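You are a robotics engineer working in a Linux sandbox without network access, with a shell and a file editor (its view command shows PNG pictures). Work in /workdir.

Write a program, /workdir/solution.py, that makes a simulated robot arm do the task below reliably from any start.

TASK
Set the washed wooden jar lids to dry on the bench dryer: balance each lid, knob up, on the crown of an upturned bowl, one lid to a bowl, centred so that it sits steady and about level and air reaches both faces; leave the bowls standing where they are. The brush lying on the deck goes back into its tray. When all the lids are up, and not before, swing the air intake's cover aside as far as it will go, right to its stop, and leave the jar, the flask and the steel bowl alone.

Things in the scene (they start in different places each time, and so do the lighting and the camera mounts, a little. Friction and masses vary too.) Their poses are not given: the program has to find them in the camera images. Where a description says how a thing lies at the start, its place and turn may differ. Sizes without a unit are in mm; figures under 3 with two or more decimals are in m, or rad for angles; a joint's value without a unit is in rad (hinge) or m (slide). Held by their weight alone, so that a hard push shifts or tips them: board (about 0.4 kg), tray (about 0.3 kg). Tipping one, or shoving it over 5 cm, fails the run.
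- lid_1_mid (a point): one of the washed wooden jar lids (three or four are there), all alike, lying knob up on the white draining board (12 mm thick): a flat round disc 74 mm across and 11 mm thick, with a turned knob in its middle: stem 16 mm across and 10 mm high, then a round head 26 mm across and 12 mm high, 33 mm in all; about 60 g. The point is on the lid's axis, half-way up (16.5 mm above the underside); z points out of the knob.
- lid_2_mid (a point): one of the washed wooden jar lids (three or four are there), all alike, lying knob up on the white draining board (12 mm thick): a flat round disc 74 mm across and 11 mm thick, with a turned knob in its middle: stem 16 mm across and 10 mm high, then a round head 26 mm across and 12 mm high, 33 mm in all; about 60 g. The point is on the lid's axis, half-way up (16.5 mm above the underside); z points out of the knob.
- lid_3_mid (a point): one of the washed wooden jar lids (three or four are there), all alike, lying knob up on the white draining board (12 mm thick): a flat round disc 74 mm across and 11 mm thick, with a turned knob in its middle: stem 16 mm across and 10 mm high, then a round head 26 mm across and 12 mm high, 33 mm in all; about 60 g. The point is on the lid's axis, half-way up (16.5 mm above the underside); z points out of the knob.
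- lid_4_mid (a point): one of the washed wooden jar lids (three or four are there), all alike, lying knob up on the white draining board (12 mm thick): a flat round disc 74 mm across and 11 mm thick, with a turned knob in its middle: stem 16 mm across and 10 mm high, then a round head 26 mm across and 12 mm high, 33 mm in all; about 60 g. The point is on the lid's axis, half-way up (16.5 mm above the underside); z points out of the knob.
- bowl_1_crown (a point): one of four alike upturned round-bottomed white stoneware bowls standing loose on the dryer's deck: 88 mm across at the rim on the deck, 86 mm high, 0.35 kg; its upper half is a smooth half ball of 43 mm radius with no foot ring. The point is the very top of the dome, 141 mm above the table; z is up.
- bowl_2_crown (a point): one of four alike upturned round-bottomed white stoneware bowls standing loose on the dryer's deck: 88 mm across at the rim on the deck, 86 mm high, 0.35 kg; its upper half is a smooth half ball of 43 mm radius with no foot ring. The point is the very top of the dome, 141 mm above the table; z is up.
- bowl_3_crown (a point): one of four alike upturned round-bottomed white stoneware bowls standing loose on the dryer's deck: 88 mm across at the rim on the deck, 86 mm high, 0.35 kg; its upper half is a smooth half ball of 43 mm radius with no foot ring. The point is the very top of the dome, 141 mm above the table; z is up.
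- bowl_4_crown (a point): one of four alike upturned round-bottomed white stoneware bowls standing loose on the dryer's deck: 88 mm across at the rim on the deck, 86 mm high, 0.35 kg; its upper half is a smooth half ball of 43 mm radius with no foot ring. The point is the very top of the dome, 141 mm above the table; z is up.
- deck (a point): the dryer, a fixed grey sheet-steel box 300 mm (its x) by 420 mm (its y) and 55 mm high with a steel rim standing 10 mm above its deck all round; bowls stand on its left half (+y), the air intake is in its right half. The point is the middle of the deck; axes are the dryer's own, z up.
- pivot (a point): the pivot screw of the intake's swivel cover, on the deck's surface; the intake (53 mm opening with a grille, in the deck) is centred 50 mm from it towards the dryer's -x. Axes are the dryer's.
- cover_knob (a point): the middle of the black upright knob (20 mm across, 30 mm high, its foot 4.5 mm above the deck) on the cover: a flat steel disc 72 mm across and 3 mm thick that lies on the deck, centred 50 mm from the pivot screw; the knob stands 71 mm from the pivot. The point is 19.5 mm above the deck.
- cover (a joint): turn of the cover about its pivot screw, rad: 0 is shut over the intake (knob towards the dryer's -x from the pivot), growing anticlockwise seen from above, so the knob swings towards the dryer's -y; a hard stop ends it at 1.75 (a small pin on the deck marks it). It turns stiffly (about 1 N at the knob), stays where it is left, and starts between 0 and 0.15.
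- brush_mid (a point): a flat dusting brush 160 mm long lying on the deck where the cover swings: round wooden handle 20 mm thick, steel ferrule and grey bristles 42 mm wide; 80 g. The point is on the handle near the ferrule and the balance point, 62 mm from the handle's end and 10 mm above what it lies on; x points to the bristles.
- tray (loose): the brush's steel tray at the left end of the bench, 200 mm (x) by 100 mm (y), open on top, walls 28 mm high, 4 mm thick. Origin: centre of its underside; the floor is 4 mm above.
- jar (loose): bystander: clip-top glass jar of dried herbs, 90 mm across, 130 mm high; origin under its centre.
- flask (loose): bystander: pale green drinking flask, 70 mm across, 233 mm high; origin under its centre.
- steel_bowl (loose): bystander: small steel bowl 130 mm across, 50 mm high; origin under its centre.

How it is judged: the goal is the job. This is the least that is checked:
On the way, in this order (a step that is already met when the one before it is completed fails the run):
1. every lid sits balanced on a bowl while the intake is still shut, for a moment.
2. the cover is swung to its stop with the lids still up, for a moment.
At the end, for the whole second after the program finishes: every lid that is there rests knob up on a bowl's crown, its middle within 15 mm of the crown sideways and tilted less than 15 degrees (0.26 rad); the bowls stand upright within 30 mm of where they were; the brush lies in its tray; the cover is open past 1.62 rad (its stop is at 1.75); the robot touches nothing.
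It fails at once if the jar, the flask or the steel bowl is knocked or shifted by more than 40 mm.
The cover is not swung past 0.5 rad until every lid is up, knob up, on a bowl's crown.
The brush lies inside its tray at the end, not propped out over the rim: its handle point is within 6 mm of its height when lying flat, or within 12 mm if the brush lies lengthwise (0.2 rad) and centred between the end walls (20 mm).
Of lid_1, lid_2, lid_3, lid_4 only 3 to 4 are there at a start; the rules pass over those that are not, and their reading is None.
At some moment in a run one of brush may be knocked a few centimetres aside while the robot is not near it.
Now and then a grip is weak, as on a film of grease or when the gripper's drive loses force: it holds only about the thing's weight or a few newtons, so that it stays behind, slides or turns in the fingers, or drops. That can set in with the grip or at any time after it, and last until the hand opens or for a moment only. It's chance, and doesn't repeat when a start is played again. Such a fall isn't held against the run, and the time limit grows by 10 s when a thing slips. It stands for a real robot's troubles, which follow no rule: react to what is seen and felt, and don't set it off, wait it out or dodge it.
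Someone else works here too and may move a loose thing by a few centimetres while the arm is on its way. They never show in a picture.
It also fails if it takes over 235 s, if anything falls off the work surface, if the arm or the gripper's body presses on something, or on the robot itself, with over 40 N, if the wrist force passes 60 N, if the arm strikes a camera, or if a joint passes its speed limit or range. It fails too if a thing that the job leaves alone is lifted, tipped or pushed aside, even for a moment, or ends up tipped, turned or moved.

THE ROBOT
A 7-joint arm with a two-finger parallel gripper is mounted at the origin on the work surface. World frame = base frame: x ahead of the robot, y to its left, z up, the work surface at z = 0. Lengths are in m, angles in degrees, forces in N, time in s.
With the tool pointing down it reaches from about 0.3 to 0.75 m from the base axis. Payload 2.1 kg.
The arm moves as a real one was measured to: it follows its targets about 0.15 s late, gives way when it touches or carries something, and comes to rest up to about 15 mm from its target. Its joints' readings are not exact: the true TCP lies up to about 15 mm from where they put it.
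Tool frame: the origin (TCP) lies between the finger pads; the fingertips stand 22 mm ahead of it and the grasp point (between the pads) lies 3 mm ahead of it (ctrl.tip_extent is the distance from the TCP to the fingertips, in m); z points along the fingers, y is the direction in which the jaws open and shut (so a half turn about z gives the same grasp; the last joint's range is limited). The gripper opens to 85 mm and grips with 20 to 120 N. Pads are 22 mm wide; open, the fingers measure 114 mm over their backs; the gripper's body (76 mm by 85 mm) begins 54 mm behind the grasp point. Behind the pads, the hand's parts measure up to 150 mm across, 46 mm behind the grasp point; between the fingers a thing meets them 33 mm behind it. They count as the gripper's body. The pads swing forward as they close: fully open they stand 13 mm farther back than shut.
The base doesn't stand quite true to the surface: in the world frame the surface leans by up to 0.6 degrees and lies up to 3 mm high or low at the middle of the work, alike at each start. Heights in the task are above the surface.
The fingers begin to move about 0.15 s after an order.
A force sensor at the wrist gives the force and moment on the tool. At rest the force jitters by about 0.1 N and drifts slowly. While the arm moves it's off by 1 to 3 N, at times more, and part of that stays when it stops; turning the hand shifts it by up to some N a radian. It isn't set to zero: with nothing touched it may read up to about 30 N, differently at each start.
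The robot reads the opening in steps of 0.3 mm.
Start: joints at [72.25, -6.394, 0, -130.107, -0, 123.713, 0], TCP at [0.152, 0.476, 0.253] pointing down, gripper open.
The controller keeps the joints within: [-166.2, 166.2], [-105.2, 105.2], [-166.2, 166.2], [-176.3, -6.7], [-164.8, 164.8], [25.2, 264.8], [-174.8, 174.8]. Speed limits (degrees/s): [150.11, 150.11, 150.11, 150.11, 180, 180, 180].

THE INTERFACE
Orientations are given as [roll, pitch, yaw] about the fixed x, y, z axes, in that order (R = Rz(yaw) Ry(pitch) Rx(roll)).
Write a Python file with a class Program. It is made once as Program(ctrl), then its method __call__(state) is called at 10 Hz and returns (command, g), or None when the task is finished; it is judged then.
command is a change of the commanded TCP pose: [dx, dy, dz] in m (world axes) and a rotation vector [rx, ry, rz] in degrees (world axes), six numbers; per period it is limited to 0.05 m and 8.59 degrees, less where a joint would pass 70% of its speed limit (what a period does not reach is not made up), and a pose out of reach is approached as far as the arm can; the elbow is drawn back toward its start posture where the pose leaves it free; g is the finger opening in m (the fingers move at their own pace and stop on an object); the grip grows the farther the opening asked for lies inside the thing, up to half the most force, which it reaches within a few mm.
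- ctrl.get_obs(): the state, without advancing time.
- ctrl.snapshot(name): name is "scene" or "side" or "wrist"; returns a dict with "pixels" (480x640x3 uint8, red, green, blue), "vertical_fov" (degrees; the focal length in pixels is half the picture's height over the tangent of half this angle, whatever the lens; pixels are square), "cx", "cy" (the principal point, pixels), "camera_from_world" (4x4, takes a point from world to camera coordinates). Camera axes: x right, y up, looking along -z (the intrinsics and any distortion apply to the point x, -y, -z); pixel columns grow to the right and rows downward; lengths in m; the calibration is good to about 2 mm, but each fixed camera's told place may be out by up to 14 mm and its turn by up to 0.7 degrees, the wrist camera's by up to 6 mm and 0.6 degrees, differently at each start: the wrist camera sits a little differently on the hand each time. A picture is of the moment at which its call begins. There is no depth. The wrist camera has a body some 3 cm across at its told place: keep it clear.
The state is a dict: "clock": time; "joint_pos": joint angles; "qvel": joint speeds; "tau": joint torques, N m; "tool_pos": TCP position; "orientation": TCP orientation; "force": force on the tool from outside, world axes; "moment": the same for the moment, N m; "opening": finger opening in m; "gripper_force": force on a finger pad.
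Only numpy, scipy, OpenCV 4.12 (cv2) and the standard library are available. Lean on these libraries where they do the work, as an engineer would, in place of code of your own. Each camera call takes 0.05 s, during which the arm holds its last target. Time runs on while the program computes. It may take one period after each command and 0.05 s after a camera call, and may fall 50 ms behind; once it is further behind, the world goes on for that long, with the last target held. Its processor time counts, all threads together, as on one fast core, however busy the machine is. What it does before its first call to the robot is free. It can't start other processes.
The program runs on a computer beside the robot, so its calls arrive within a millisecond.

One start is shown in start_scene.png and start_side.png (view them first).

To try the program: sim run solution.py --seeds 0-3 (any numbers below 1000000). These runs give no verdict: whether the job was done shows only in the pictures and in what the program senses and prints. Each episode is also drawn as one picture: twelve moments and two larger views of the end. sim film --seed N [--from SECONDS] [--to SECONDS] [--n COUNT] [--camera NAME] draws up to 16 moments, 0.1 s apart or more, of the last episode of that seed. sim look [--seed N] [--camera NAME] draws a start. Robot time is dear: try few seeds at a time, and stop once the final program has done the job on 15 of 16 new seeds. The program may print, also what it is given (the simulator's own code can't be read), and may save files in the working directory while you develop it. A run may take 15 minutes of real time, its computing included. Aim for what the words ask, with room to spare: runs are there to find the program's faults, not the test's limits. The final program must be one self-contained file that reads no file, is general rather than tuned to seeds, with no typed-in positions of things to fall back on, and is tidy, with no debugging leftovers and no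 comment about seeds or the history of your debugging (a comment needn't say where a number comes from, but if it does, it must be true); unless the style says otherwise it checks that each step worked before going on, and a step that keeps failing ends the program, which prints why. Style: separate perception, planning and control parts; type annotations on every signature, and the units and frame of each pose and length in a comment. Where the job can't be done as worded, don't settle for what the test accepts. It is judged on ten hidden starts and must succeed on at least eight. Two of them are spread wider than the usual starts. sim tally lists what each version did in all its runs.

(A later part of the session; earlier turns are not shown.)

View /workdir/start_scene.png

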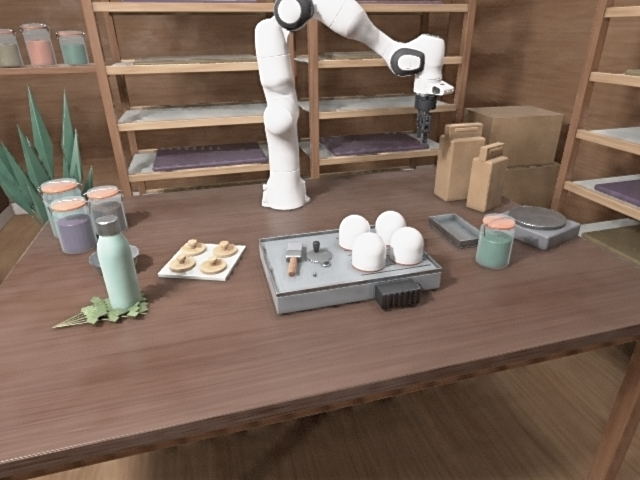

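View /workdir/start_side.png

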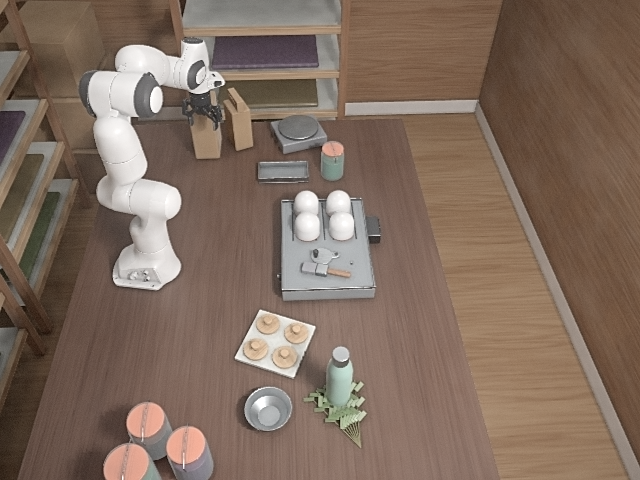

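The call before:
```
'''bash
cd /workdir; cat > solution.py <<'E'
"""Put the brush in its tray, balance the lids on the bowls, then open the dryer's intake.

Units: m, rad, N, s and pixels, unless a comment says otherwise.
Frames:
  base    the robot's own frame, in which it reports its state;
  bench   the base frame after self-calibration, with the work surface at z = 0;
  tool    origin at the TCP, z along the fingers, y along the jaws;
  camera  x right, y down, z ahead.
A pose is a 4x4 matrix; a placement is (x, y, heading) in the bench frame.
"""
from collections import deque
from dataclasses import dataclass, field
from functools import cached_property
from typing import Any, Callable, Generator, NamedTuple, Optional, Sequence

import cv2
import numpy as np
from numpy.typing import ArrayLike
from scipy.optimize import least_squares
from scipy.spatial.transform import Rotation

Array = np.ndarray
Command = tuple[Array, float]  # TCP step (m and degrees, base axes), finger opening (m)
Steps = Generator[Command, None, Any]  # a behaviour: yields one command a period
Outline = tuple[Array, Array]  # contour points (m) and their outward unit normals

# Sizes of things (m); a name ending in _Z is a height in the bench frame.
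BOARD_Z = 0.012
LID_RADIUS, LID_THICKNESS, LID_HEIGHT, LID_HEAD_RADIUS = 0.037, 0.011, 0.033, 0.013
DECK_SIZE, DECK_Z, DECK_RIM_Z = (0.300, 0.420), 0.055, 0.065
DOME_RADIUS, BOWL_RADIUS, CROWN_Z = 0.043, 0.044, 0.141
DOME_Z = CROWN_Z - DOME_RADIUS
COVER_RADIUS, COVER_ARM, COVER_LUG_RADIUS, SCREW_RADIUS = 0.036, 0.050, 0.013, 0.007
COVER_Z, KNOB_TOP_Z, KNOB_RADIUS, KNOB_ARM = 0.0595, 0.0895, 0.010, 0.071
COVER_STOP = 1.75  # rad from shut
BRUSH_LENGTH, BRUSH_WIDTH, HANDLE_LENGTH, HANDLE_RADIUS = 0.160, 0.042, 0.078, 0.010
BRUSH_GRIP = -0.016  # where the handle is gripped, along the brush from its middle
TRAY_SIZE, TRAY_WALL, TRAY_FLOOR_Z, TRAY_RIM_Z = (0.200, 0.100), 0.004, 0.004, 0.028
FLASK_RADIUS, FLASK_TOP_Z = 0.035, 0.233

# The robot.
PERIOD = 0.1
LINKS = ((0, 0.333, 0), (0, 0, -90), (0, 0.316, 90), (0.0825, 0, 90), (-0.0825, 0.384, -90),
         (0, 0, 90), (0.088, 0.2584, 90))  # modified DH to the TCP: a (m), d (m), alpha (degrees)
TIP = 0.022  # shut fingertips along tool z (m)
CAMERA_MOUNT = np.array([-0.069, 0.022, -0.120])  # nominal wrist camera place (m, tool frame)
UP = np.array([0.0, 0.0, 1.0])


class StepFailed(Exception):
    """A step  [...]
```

```text
seed 1: ran (120.57 s, 1.88 s of it while the program computed)
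  peaks (forces smoothed over 0.04 s; joint_speed as a share of its limit): {'wrist_N': 45.65, 'joint_speed': 0.47}; upsets: ['brush knocked at 34.1 s']
  printed:
    Stopped: a lid is missing.
    LOG d/r6043886359 cover 0.035
seed 1 drawn, picture: /workdir/pics/film_3_1.png
1 run
4.0 #1 find_steel_box [0.5631 0.0288 0.0842] 0.23s
4.0 #1 find_bowls [([0.5006, 0.0875, 0.098 ]), ([0.6307, 0.0658, 0.098 ]), ([0.49  , 0.1805, 0.098 ]), ([0.6097, 0.1951, 0.098 ])] 0.06s
13.4 #6 find_level_lids [([ 0.4389, -0.389 ,  0.012 ]), ([ 0.4171, -0.2988,  0.012 ]), ([ 0.5074, -0.2715,  0.012 ]), ([ 0.53 , -0.367,  0.012])] 0.04s
14.8 #7 find_bowls [([0.5006, 0.0875, 0.098 ]), ([0.6307, 0.0658, 0.098 ]), ([0.49  , 0.1805, 0.098 ]), ([0.6097, 0.1951, 0.098 ])] 0.04s
14.8 #7 find_bowls [([0.496 , 0.1981, 0.098 ]), ([0.5085, 0.103 , 0.098 ]), ([0.6193, 0.2147, 0.098 ]), ([0.6424, 0.0813, 0.098 ])] 0.03s
14.8 #7 find_bowls [([0.619 , 0.2015, 0.098 ]), ([0.4963, 0.1873, 0.098 ]), ([0.6411, 0.0667, 0.098 ]), ([0.5077, 0.0908, 0.098 ])] 0.04s
14.8 #7 find_bowls [([0.5027, 0.0917, 0.098 ]), ([0.6123, 0.2013, 0.098 ]), ([0.4921, 0.1854, 0.098 ]), ([0.6348, 0.069 , 0.098 ])] 0.05s
14.8 #7 find_bowls [([0.6211, 0.0694, 0.098 ]), ([0.4923, 0.0901, 0.098 ]), ([0.5998, 0.1975, 0.098 ]), ([0.4816, 0.1824, 0.098 ])] 0.04s
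14.8 #7 find_bowls [([0.5023, 0.1852, 0.098 ]), ([0.514 , 0.0878, 0.098 ]), ([0.6491, 0.0621, 0.098 ])] 0.04s
14.8 #7 find_level_lids [([ 0.4235, -0.2959,  0.012 ]), ([ 0.4459, -0.3855,  0.012 ]), ([ 0.5373, -0.3632,  0.012 ]), ([ 0.5143, -0.2675,  0.012 ])] 0.04s
14.8 #7 find_level_lids [([ 0.4389, -0.389 ,  0.012 ]), ([ 0.4171, -0.2988,  0.012 ]), ([ 0.5074, -0.2715,  0.012 ]), ([ 0.53 , -0.367,  0.012])] 0.03s
14.8 #7 find_level_lids [([ 0.5481, -0.3798,  0.012 ]), ([ 0.526, -0.28 ,  0.012]), ([ 0.4552, -0.4011,  0.012 ]), ([ 0.4339, -0.3073,  0.012 ])] 0.03s
14.8 #7 calibrate (Calibration(joint_offsets=([-0.0053,  0.0055,  0.0098, -0.0063,  0.0264,  0.0027,  0.0054]), base=([[ 1.    , -0.    ,  0.0042,  0.    ],       [-0.    ,  1.    ,  0.0003,  0.    ],       [-0.0042, -0.0003,  1.    ,  0.0043],       [ 0.    ,  0.    ,  0.    ,  1.    ]]), camera=([[ 1.    , -0.0018,  0.0044,  0.0025],       [ 0.0018,  1.    , -0.006 , -0.0009],       [-0.0044,  0.006 ,  1.    ,  0.0013],       [ 0.    ,  0.    ,  0.    ,  1.    ]])), 0.08977556133098119) 0.29s
14.8 #7 find_steel_box [0.5552 0.0547 0.0837] 0.19s
14.8 #7 find_steel_box [0.4674 0.4666 0.002 ] 0.09s
14.8 #7 find_level_lids [([ 0.4463, -0.3647,  0.012 ]), ([ 0.5362, -0.3441,  0.012 ]), ([ 0.4254, -0.2762,  0.012 ]), ([ 0.5156, -0.2492,  0.012 ])] 0.03s
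14.8 #7 find_level_lids [([ 0.5363, -0.344 ,  0.012 ]), ([ 0.5154, -0.2494,  0.012 ]), ([ 0.4254, -0.2759,  0.012 ]), ([ 0.4462, -0.3647,  0.012 ])] 0.03s
14.8 #7 find_bowls [([0.6218, 0.0875, 0.098 ]), ([0.6025, 0.2171, 0.098 ]), ([0.4936, 0.1101, 0.098 ]), ([0.4834, 0.2035, 0.098 ])] 0.04s
14.8 #7 find_bowls [([0.4832, 0.2033, 0.098 ]), ([0.6025, 0.217 , 0.098 ]), ([0.4935, 0.11  , 0.098 ]), ([0.6219, 0.0873, 0.098 ])] 0.02s
14.8 #7 find_bowls [([0.6025, 0.2172, 0.098 ]), ([0.4831, 0.2037, 0.098 ]), ([0.6218, 0.0873, 0.098 ]), ([0.4935, 0.11  , 0.098 ])] 0.04s
14.8 #7 find_bowls [([0.622 , 0.0875, 0.098 ]), ([0.4936, 0.11  , 0.098 ]), ([0.6028, 0.2172, 0.098 ]), ([0.4835, 0.2037, 0.098 ])] 0.03s
14.8 #7 find_bowls [([0.4938, 0.1103, 0.098 ]), ([0.6221, 0.0876, 0.098 ]), ([0.4836, 0.2037, 0.098 ]), ([0.6029, 0.2171, 0.098 ])] 0.04s
14.8 #7 find_flask [ 0.5659 -0.4986  0.    ] 0.02s
17.9 #8 find_cover [ 0.5956 -0.0016  3.2599] 0.17s
17.9 #8 survey -> None | at [ 0.6082 -0.0303  0.2652] err [-1.7 -2.3  0.2  6.9 -3.1 21.4] open 0.0854
19.2 #9 find_brush Brush(placement=([ 0.5405, -0.0828,  6.2158]), z=(0.07066189320759582)) 0.05s
19.2 #9 locate_brush -> Brush(placement=([ 0.5405, -0.0828,  6.2158]), z=(0.07066189320759582)) | at [0.6474 0.0174 0.2356] err [ 3.8 -3.   0.6  1.6 -3.8  4.2] open 0.0854
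22.0 #10 find_brush None 0.06s
23.2 #10 probe -> False | at [ 0.5247 -0.0817  0.0848] err [ 0.1  0.1 -0.8 -0.   0.4  0.2] open 0.042
25.5 #10 grip -> True | at [ 0.5261 -0.0819  0.087 ] err [ 1.5 -0.1  1.3  0.2 -5.3 -0.3] open 0.0163
25.5 #10 pick -> True | at [ 0.5261 -0.0819  0.087 ] err [ 1.5 -0.1  1.3  0.2 -5.3 -0.3] open 0.0163
29.2 #11 find_steel_box [0.4664 0.4664 0.0029] 0.09s
32.5 #11 probe -> True | at [0.4499 0.4661 0.0347] err [ -0.5  -0.2  -0.1   0.5  -4.2 -13.3] open 0.0163
33.0 #11 carry_brush -> None | at [0.45   0.4664 0.0347] err [ -0.4   0.   -0.1   0.7  -4.6 -19.3] open 0.042
35.2 #12 find_steel_box [0.467  0.4667 0.004 ] 0.09s
35.2 #12 find_brush Brush(placement=([0.4497, 0.4401, 6.2455]), z=(0.020823804820757182)) 0.08s
35.2 #12 locate_brush -> Brush(placement=([0.4497, 0.4401, 6.2455]), z=(0.020823804820757182)) | at [0.5002 0.4898 0.2336] err [  2.2   1.5  -1.4   5.7 -18.6 -12.1] open 0.042
35.2 #12 stow_brush -> None | at [0.5002 0.4898 0.2336] err [  2.2   1.5  -1.4   5.7 -18.6 -12.1] open 0.042
39.0 #13 find_level_lids [([ 0.4458, -0.3652,  0.012 ]), ([ 0.5361, -0.3441,  0.012 ]), ([ 0.4255, -0.2759,  0.012 ]), ([ 0.5151, -0.2495,  0.012 ])] 0.03s
39.0 #13 locate_loose_lid -> Lid(centre=([ 0.5151, -0.2495,  0.012 ]), axis=([0., 0., 1.])) | at [ 0.524  -0.2842  0.2818] err [  1.4   2.4  -0.2 -14.1   8.5   0.7] open 0.042
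42.7 #14 fit_level_lid Fit(params=([ 0.5167, -0.2486,  0.0087]), seen=0.8055555555555556, support=(0.9137931034482759)) 0.01s d=[ 1.6  0.9 -3.3]
43.9 #14 probe -> False | at [ 0.5154 -0.2495  0.0482] err [ 0.2 -0.  -0.8 -1.6 -4.  -0.1] open 0.0481
46.4 #14 grip -> True | at [ 0.516  -0.2498  0.0486] err [ 0.8 -0.3 -0.4 -2.2 -4.8  0.2] open 0.0237
46.4 #14 pick -> True | at [ 0.516  -0.2498  0.0486] err [ 0.8 -0.3 -0.4 -2.2 -4.8  0.2] open 0.0237
49.9 #15 fit_bowl Fit(params=([0.603 , 0.2176, 0.098 ]), seen=0.4666666666666667, support=(0.9761904761904762)) 0.01s d=[ 0.5  0.5 -0. ]
49.9 #15 fit_level_lid Fit(params=([0.601 , 0.2164, 0.1981]), seen=0.4722222222222222, support=(0.7941176470588235)) 0.00s d=[0.3 0.5 0. ]
53.9 #15 probe -> True | at [0.6012 0.2161 0.1768] err [-1.1 -0.5 -0.   0.6 -2.6 -0.7] open 0.0234
54.9 #15 carry_lid -> True | at [0.6105 0.2196 0.1916] err [  8.3   3.  -10.3  11.4 -30.4   0.2] open 0.0481
56.7 #16 find_level_lids [([0.6003, 0.2169, 0.141 ])] 0.02s
56.7 #16 fit_bowl Fit(params=([0.6032, 0.2175, 0.098 ]), seen=0.36666666666666664, support=(0.9696969696969697)) 0.01s d=[ 0.7  0.4 -0. ]
56.7 #16 fit_bowl Fit(params=([0.4836, 0.2034, 0.0979]), seen=1.0, support=(0.8888888888888888)) 0.00s d=[ 0.2 -0.1 -0.1]
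56.7 #16 fit_bowl Fit(params=([0.623 , 0.0869, 0.094 ]), seen=1.0, support=(1.0)) 0.00s d=[ 1.2 -0.6 -4. ]
56.7 #16 fit_bowl Fit(params=([0.4937, 0.1104, 0.0979]), seen=1.0, support=(0.9666666666666667)) 0.00s d=[ 0.1  0.2 -0.1]
56.7 #16 inspect_bowls -> [] | at [0.5928 0.1762 0.3388] err [-1.3 -0.4  0.8 -2.6 -9.5 -1.8] open 0.0481
59.0 #17 find_level_lids [([ 0.5362, -0.344 ,  0.012 ]), ([ 0.4461, -0.365 ,  0.012 ]), ([ 0.4255, -0.2762,  0.012 ])] 0.03s
59.0 #17 locate_loose_lid -> Lid(centre=([ 0.4255, -0.2762,  0.012 ]), axis=([0., 0., 1.])) | at [ 0.5171 -0.2835  0.2819] err [-5.5  3.1 -0.1  2.9 26.9  6.7] open 0.0481
61.6 #18 fit_level_lid Fit(params=([ 0.426 , -0.2752,  0.0085]), seen=0.8055555555555556, support=(0.896551724137931)) 0.00s d=[ 0.5  1.  -3.5]
62.8 #18 probe -> False | at [ 0.4256 -0.276   0.0487] err [ 0.2  0.1 -0.3  0.7 -0.4  0.3] open 0.0481
63.5 #18 grip -> True | at [ 0.4264 -0.2761  0.0487] err [ 0.9  0.  -0.3  2.6 -4.6 -1.2] open 0.0234
63.5 #18 pick -> True | at [ 0.4264 -0.2761  0.0487] err [ 0.9  0.  -0.3  2.6 -4.6 -1.2] open 0.0234
67.1 #19 fit_bowl Fit(params=([0.4836, 0.2035, 0.098 ]), seen=0.5333333333333333, support=(0.9791666666666666)) 0.01s d=[-0.  0. -0.]
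67.1 #19 fit_level_lid Fit(params=([0.4877, 0.203 , 0.1971]), seen=0.4722222222222222, support=(0.9117647058823529)) 0.00s d=[0.4 0.5 0. ]
71.1 #19 probe -> True | at [0.4828 0.2022 0.1767] err [-0.4 -0.7  0.  -4.1 -6.2  1.6] open 0.0234
72.1 #19 carry_lid -> True | at [0.4917 0.2059 0.1902] err [  8.5   3.  -11.4   5.4 -32.9   0.8] open 0.0481
74.1 #20 find_level_lids [([0.6003, 0.2169, 0.141 ])] 0.03s
74.1 #20 fit_bowl Fit(params=([0.6036, 0.2175, 0.098 ]), seen=0.37777777777777777, support=(1.0)) 0.00s d=[ 1.   0.4 -0. ]
74.1 #20 fit_bowl Fit(params=([0.4836, 0.2034, 0.098 ]), seen=0.0, support=0.0) 0.00s d=[0. 0. 0.]
74.1 #20 fit_bowl Fit(params=([0.623 , 0.0869, 0.0942]), seen=1.0, support=(1.0)) 0.00s d=[ 0.  -0.  -3.8]
74.1 #20 fit_bowl Fit(params=([0.4937, 0.1103, 0.0979]), seen=1.0, support=(0.9777777777777777)) 0.00s d=[ 0.  -0.1 -0.1]
74.1 #20 inspect_bowls -> [] | at [0.5937 0.1765 0.3369] err [ -0.8   0.1  -1.1  -5.  -12.9 -23.3] open 0.0481
76.4 #21 find_level_lids [([ 0.4463, -0.3649,  0.012 ]), ([ 0.5362, -0.3442,  0.012 ])] 0.03s
76.4 #21 locate_loose_lid -> Lid(centre=([ 0.5362, -0.3442,  0.012 ]), axis=([0., 0., 1.])) | at [ 0.5193 -0.2831  0.2825] err [-3.3  3.4  0.5  0.2 31.2 -2. ] open 0.0481
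79.4 #22 fit_level_lid Fit(params=([ 0.5375, -0.3437,  0.0095]), seen=0.7916666666666666, support=(0.7192982456140351)) 0.01s d=[ 1.3  0.5 -2.5]
80.6 #22 probe -> False | at [ 0.5363 -0.3443  0.0485] err [ 0.1 -0.  -0.5  0.5 -5.4  6.4] open 0.0481
83.1 #22 grip -> True | at [ 0.5372 -0.3449  0.0482] err [ 1.1 -0.6 -0.8 -2.6 -4.3  2. ] open 0.0237
83.1 #22 pick -> True | at [ 0.5372 -0.3449  0.0482] err [ 1.1 -0.6 -0.8 -2.6 -4.3  2. ] open 0.0237
87.0 #23 fit_bowl Fit(params=([0.4834, 0.2037, 0.098 ]), seen=0.36666666666666664, support=(0.9696969696969697)) 0.00s d=[-0.2  0.3 -0. ]
87.0 #23 fit_level_lid Fit(params=([0.474 , 0.2013, 0.1977]), seen=0.4861111111111111, support=(0.42857142857142855)) 0.01s d=[-1.8 -0.5 -0. ]
90.1 #23 probe -> True | at [0.4871 0.2052 0.2065] err [  1.7   1.3   0.1   5.8 -18.   -2.9] open 0.0237
91.1 #23 carry_lid -> True | at [0.4799 0.2001 0.2048] err [ -5.5  -3.8 -26.5  -8.   10.3  -5.4] open 0.0481
92.6 #24 find_level_lids [([0.6001, 0.2168, 0.141 ])] 0.02s
92.6 #24 fit_bowl Fit(params=([0.6034, 0.2176, 0.098 ]), seen=0.36666666666666664, support=(0.9393939393939394)) 0.00s d=[ 0.8  0.5 -0. ]
92.6 #24 fit_bowl Fit(params=([0.4836, 0.2034, 0.098 ]), seen=0.022222222222222223, support=0.0) 0.00s d=[0. 0. 0.]
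92.6 #24 fit_bowl Fit(params=([0.6228, 0.0868, 0.0944]), seen=0.9555555555555556, support=(1.0)) 0.01s d=[-0.2 -0.1 -3.6]
92.6 #24 fit_bowl Fit(params=([0.4938, 0.1104, 0.0979]), seen=1.0, support=(0.9222222222222223)) 0.00s d=[ 0.1  0.  -0.1]
92.6 #24 inspect_bowls -> [] | at [0.5923 0.1776 0.3244] err [ -2.2   1.2 -13.6  -7.5   9.5  -9.1] open 0.0481
94.9 #25 find_level_lids [([ 0.4464, -0.3651,  0.012 ])] 0.02s
94.9 #25 locate_loose_lid -> Lid(centre=([ 0.4464, -0.3651,  0.012 ]), axis=([0., 0., 1.])) | at [ 0.523  -0.2857  0.278 ] err [  0.4   0.8  -4.  -18.5  28.    4.6] open 0.0481
97.5 #26 fit_level_lid Fit(params=([ 0.4484, -0.3643,  0.0119]), seen=0.6805555555555556, support=(0.42857142857142855)) 0.01s d=[ 2.1  0.8 -0.1]
97.5 #26 pick -> False | at [ 0.447  -0.3658  0.0807] err [ 0.6 -0.7 -0.3  0.4  8.4  3.9] open 0.0481
97.5 #26 carry_lid -> False | at [ 0.447  -0.3658  0.0807] err [ 0.6 -0.7 -0.3  0.4  8.4  3.9] open 0.0481
99.9 #27 find_level_lids [([ 0.4464, -0.3647,  0.012 ])] 0.03s
99.9 #27 locate_loose_lid -> Lid(centre=([ 0.4464, -0.3647,  0.012 ]), axis=([0., 0., 1.])) | at [ 0.5232 -0.2863  0.2818] err [  0.6   0.2  -0.2   3.6 -30.7  18.6] open 0.0481
103.7 #28 fit_level_lid Fit(params=([ 0.4485, -0.3642,  0.0119]), seen=0.6805555555555556, support=(0.5510204081632653)) 0.01s d=[ 2.1  0.6 -0.1]
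104.9 #28 probe -> False | at [ 0.4459 -0.3641  0.0478] err [-0.5  0.6 -1.2 -2.8 -3.8  0.3] open 0.0481
107.4 #28 grip -> True | at [ 0.4474 -0.3654  0.0481] err [ 0.9 -0.7 -0.9 -3.8 -6.1 -0.1] open 0.0237
107.4 #28 pick -> True | at [ 0.4474 -0.3654  0.0481] err [ 0.9 -0.7 -0.9 -3.8 -6.1 -0.1] open 0.0237
111.3 #29 fit_bowl Fit(params=([0.4835, 0.2035, 0.098 ]), seen=0.34444444444444444, support=(1.0)) 0.00s d=[-0.1  0.1 -0. ]
111.3 #29 fit_level_lid Fit(params=([0.4737, 0.1982, 0.1981]), seen=0.5277777777777778, support=(0.2631578947368421)) 0.01s d=[-5.1 -4.5  0. ]
114.4 #29 probe -> True | at [0.4904 0.2078 0.2061] err [  1.6  -0.1   0.1  -1.5 -17.1   2. ] open 0.0237
115.4 #29 carry_lid -> True | at [0.4854 0.2073 0.2039] err [ -3.4  -0.6 -27.1  -4.2   0.8  -2. ] open 0.0481
116.9 #30 find_level_lids [([0.6003, 0.2168, 0.141 ])] 0.04s
116.9 #30 fit_bowl Fit(params=([0.6033, 0.2179, 0.098 ]), seen=0.35555555555555557, support=(1.0)) 0.01s d=[ 0.7  0.8 -0. ]
116.9 #30 fit_bowl Fit(params=([0.4833, 0.2034, 0.0979]), seen=0.8444444444444444, support=(0.881578947368421)) 0.00s d=[-0.3 -0.  -0.1]
116.9 #30 fit_bowl Fit(params=([0.6229, 0.0869, 0.0943]), seen=0.9777777777777777, support=(1.0)) 0.00s d=[ 0.1  0.  -3.7]
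116.9 #30 fit_bowl Fit(params=([0.4935, 0.1094, 0.096 ]), seen=1.0, support=(1.0)) 0.00s d=[-0.3 -0.9 -2. ]
116.9 #30 inspect_bowls -> [] | at [0.5937 0.1778 0.3252] err [ -0.8   1.3 -12.8  -4.    4.5 -19.7] open 0.0481
119.2 #31 find_level_lids [] 0.00s

real	1m27.882s
user	0m0.034s
sys	0m0.012s
```

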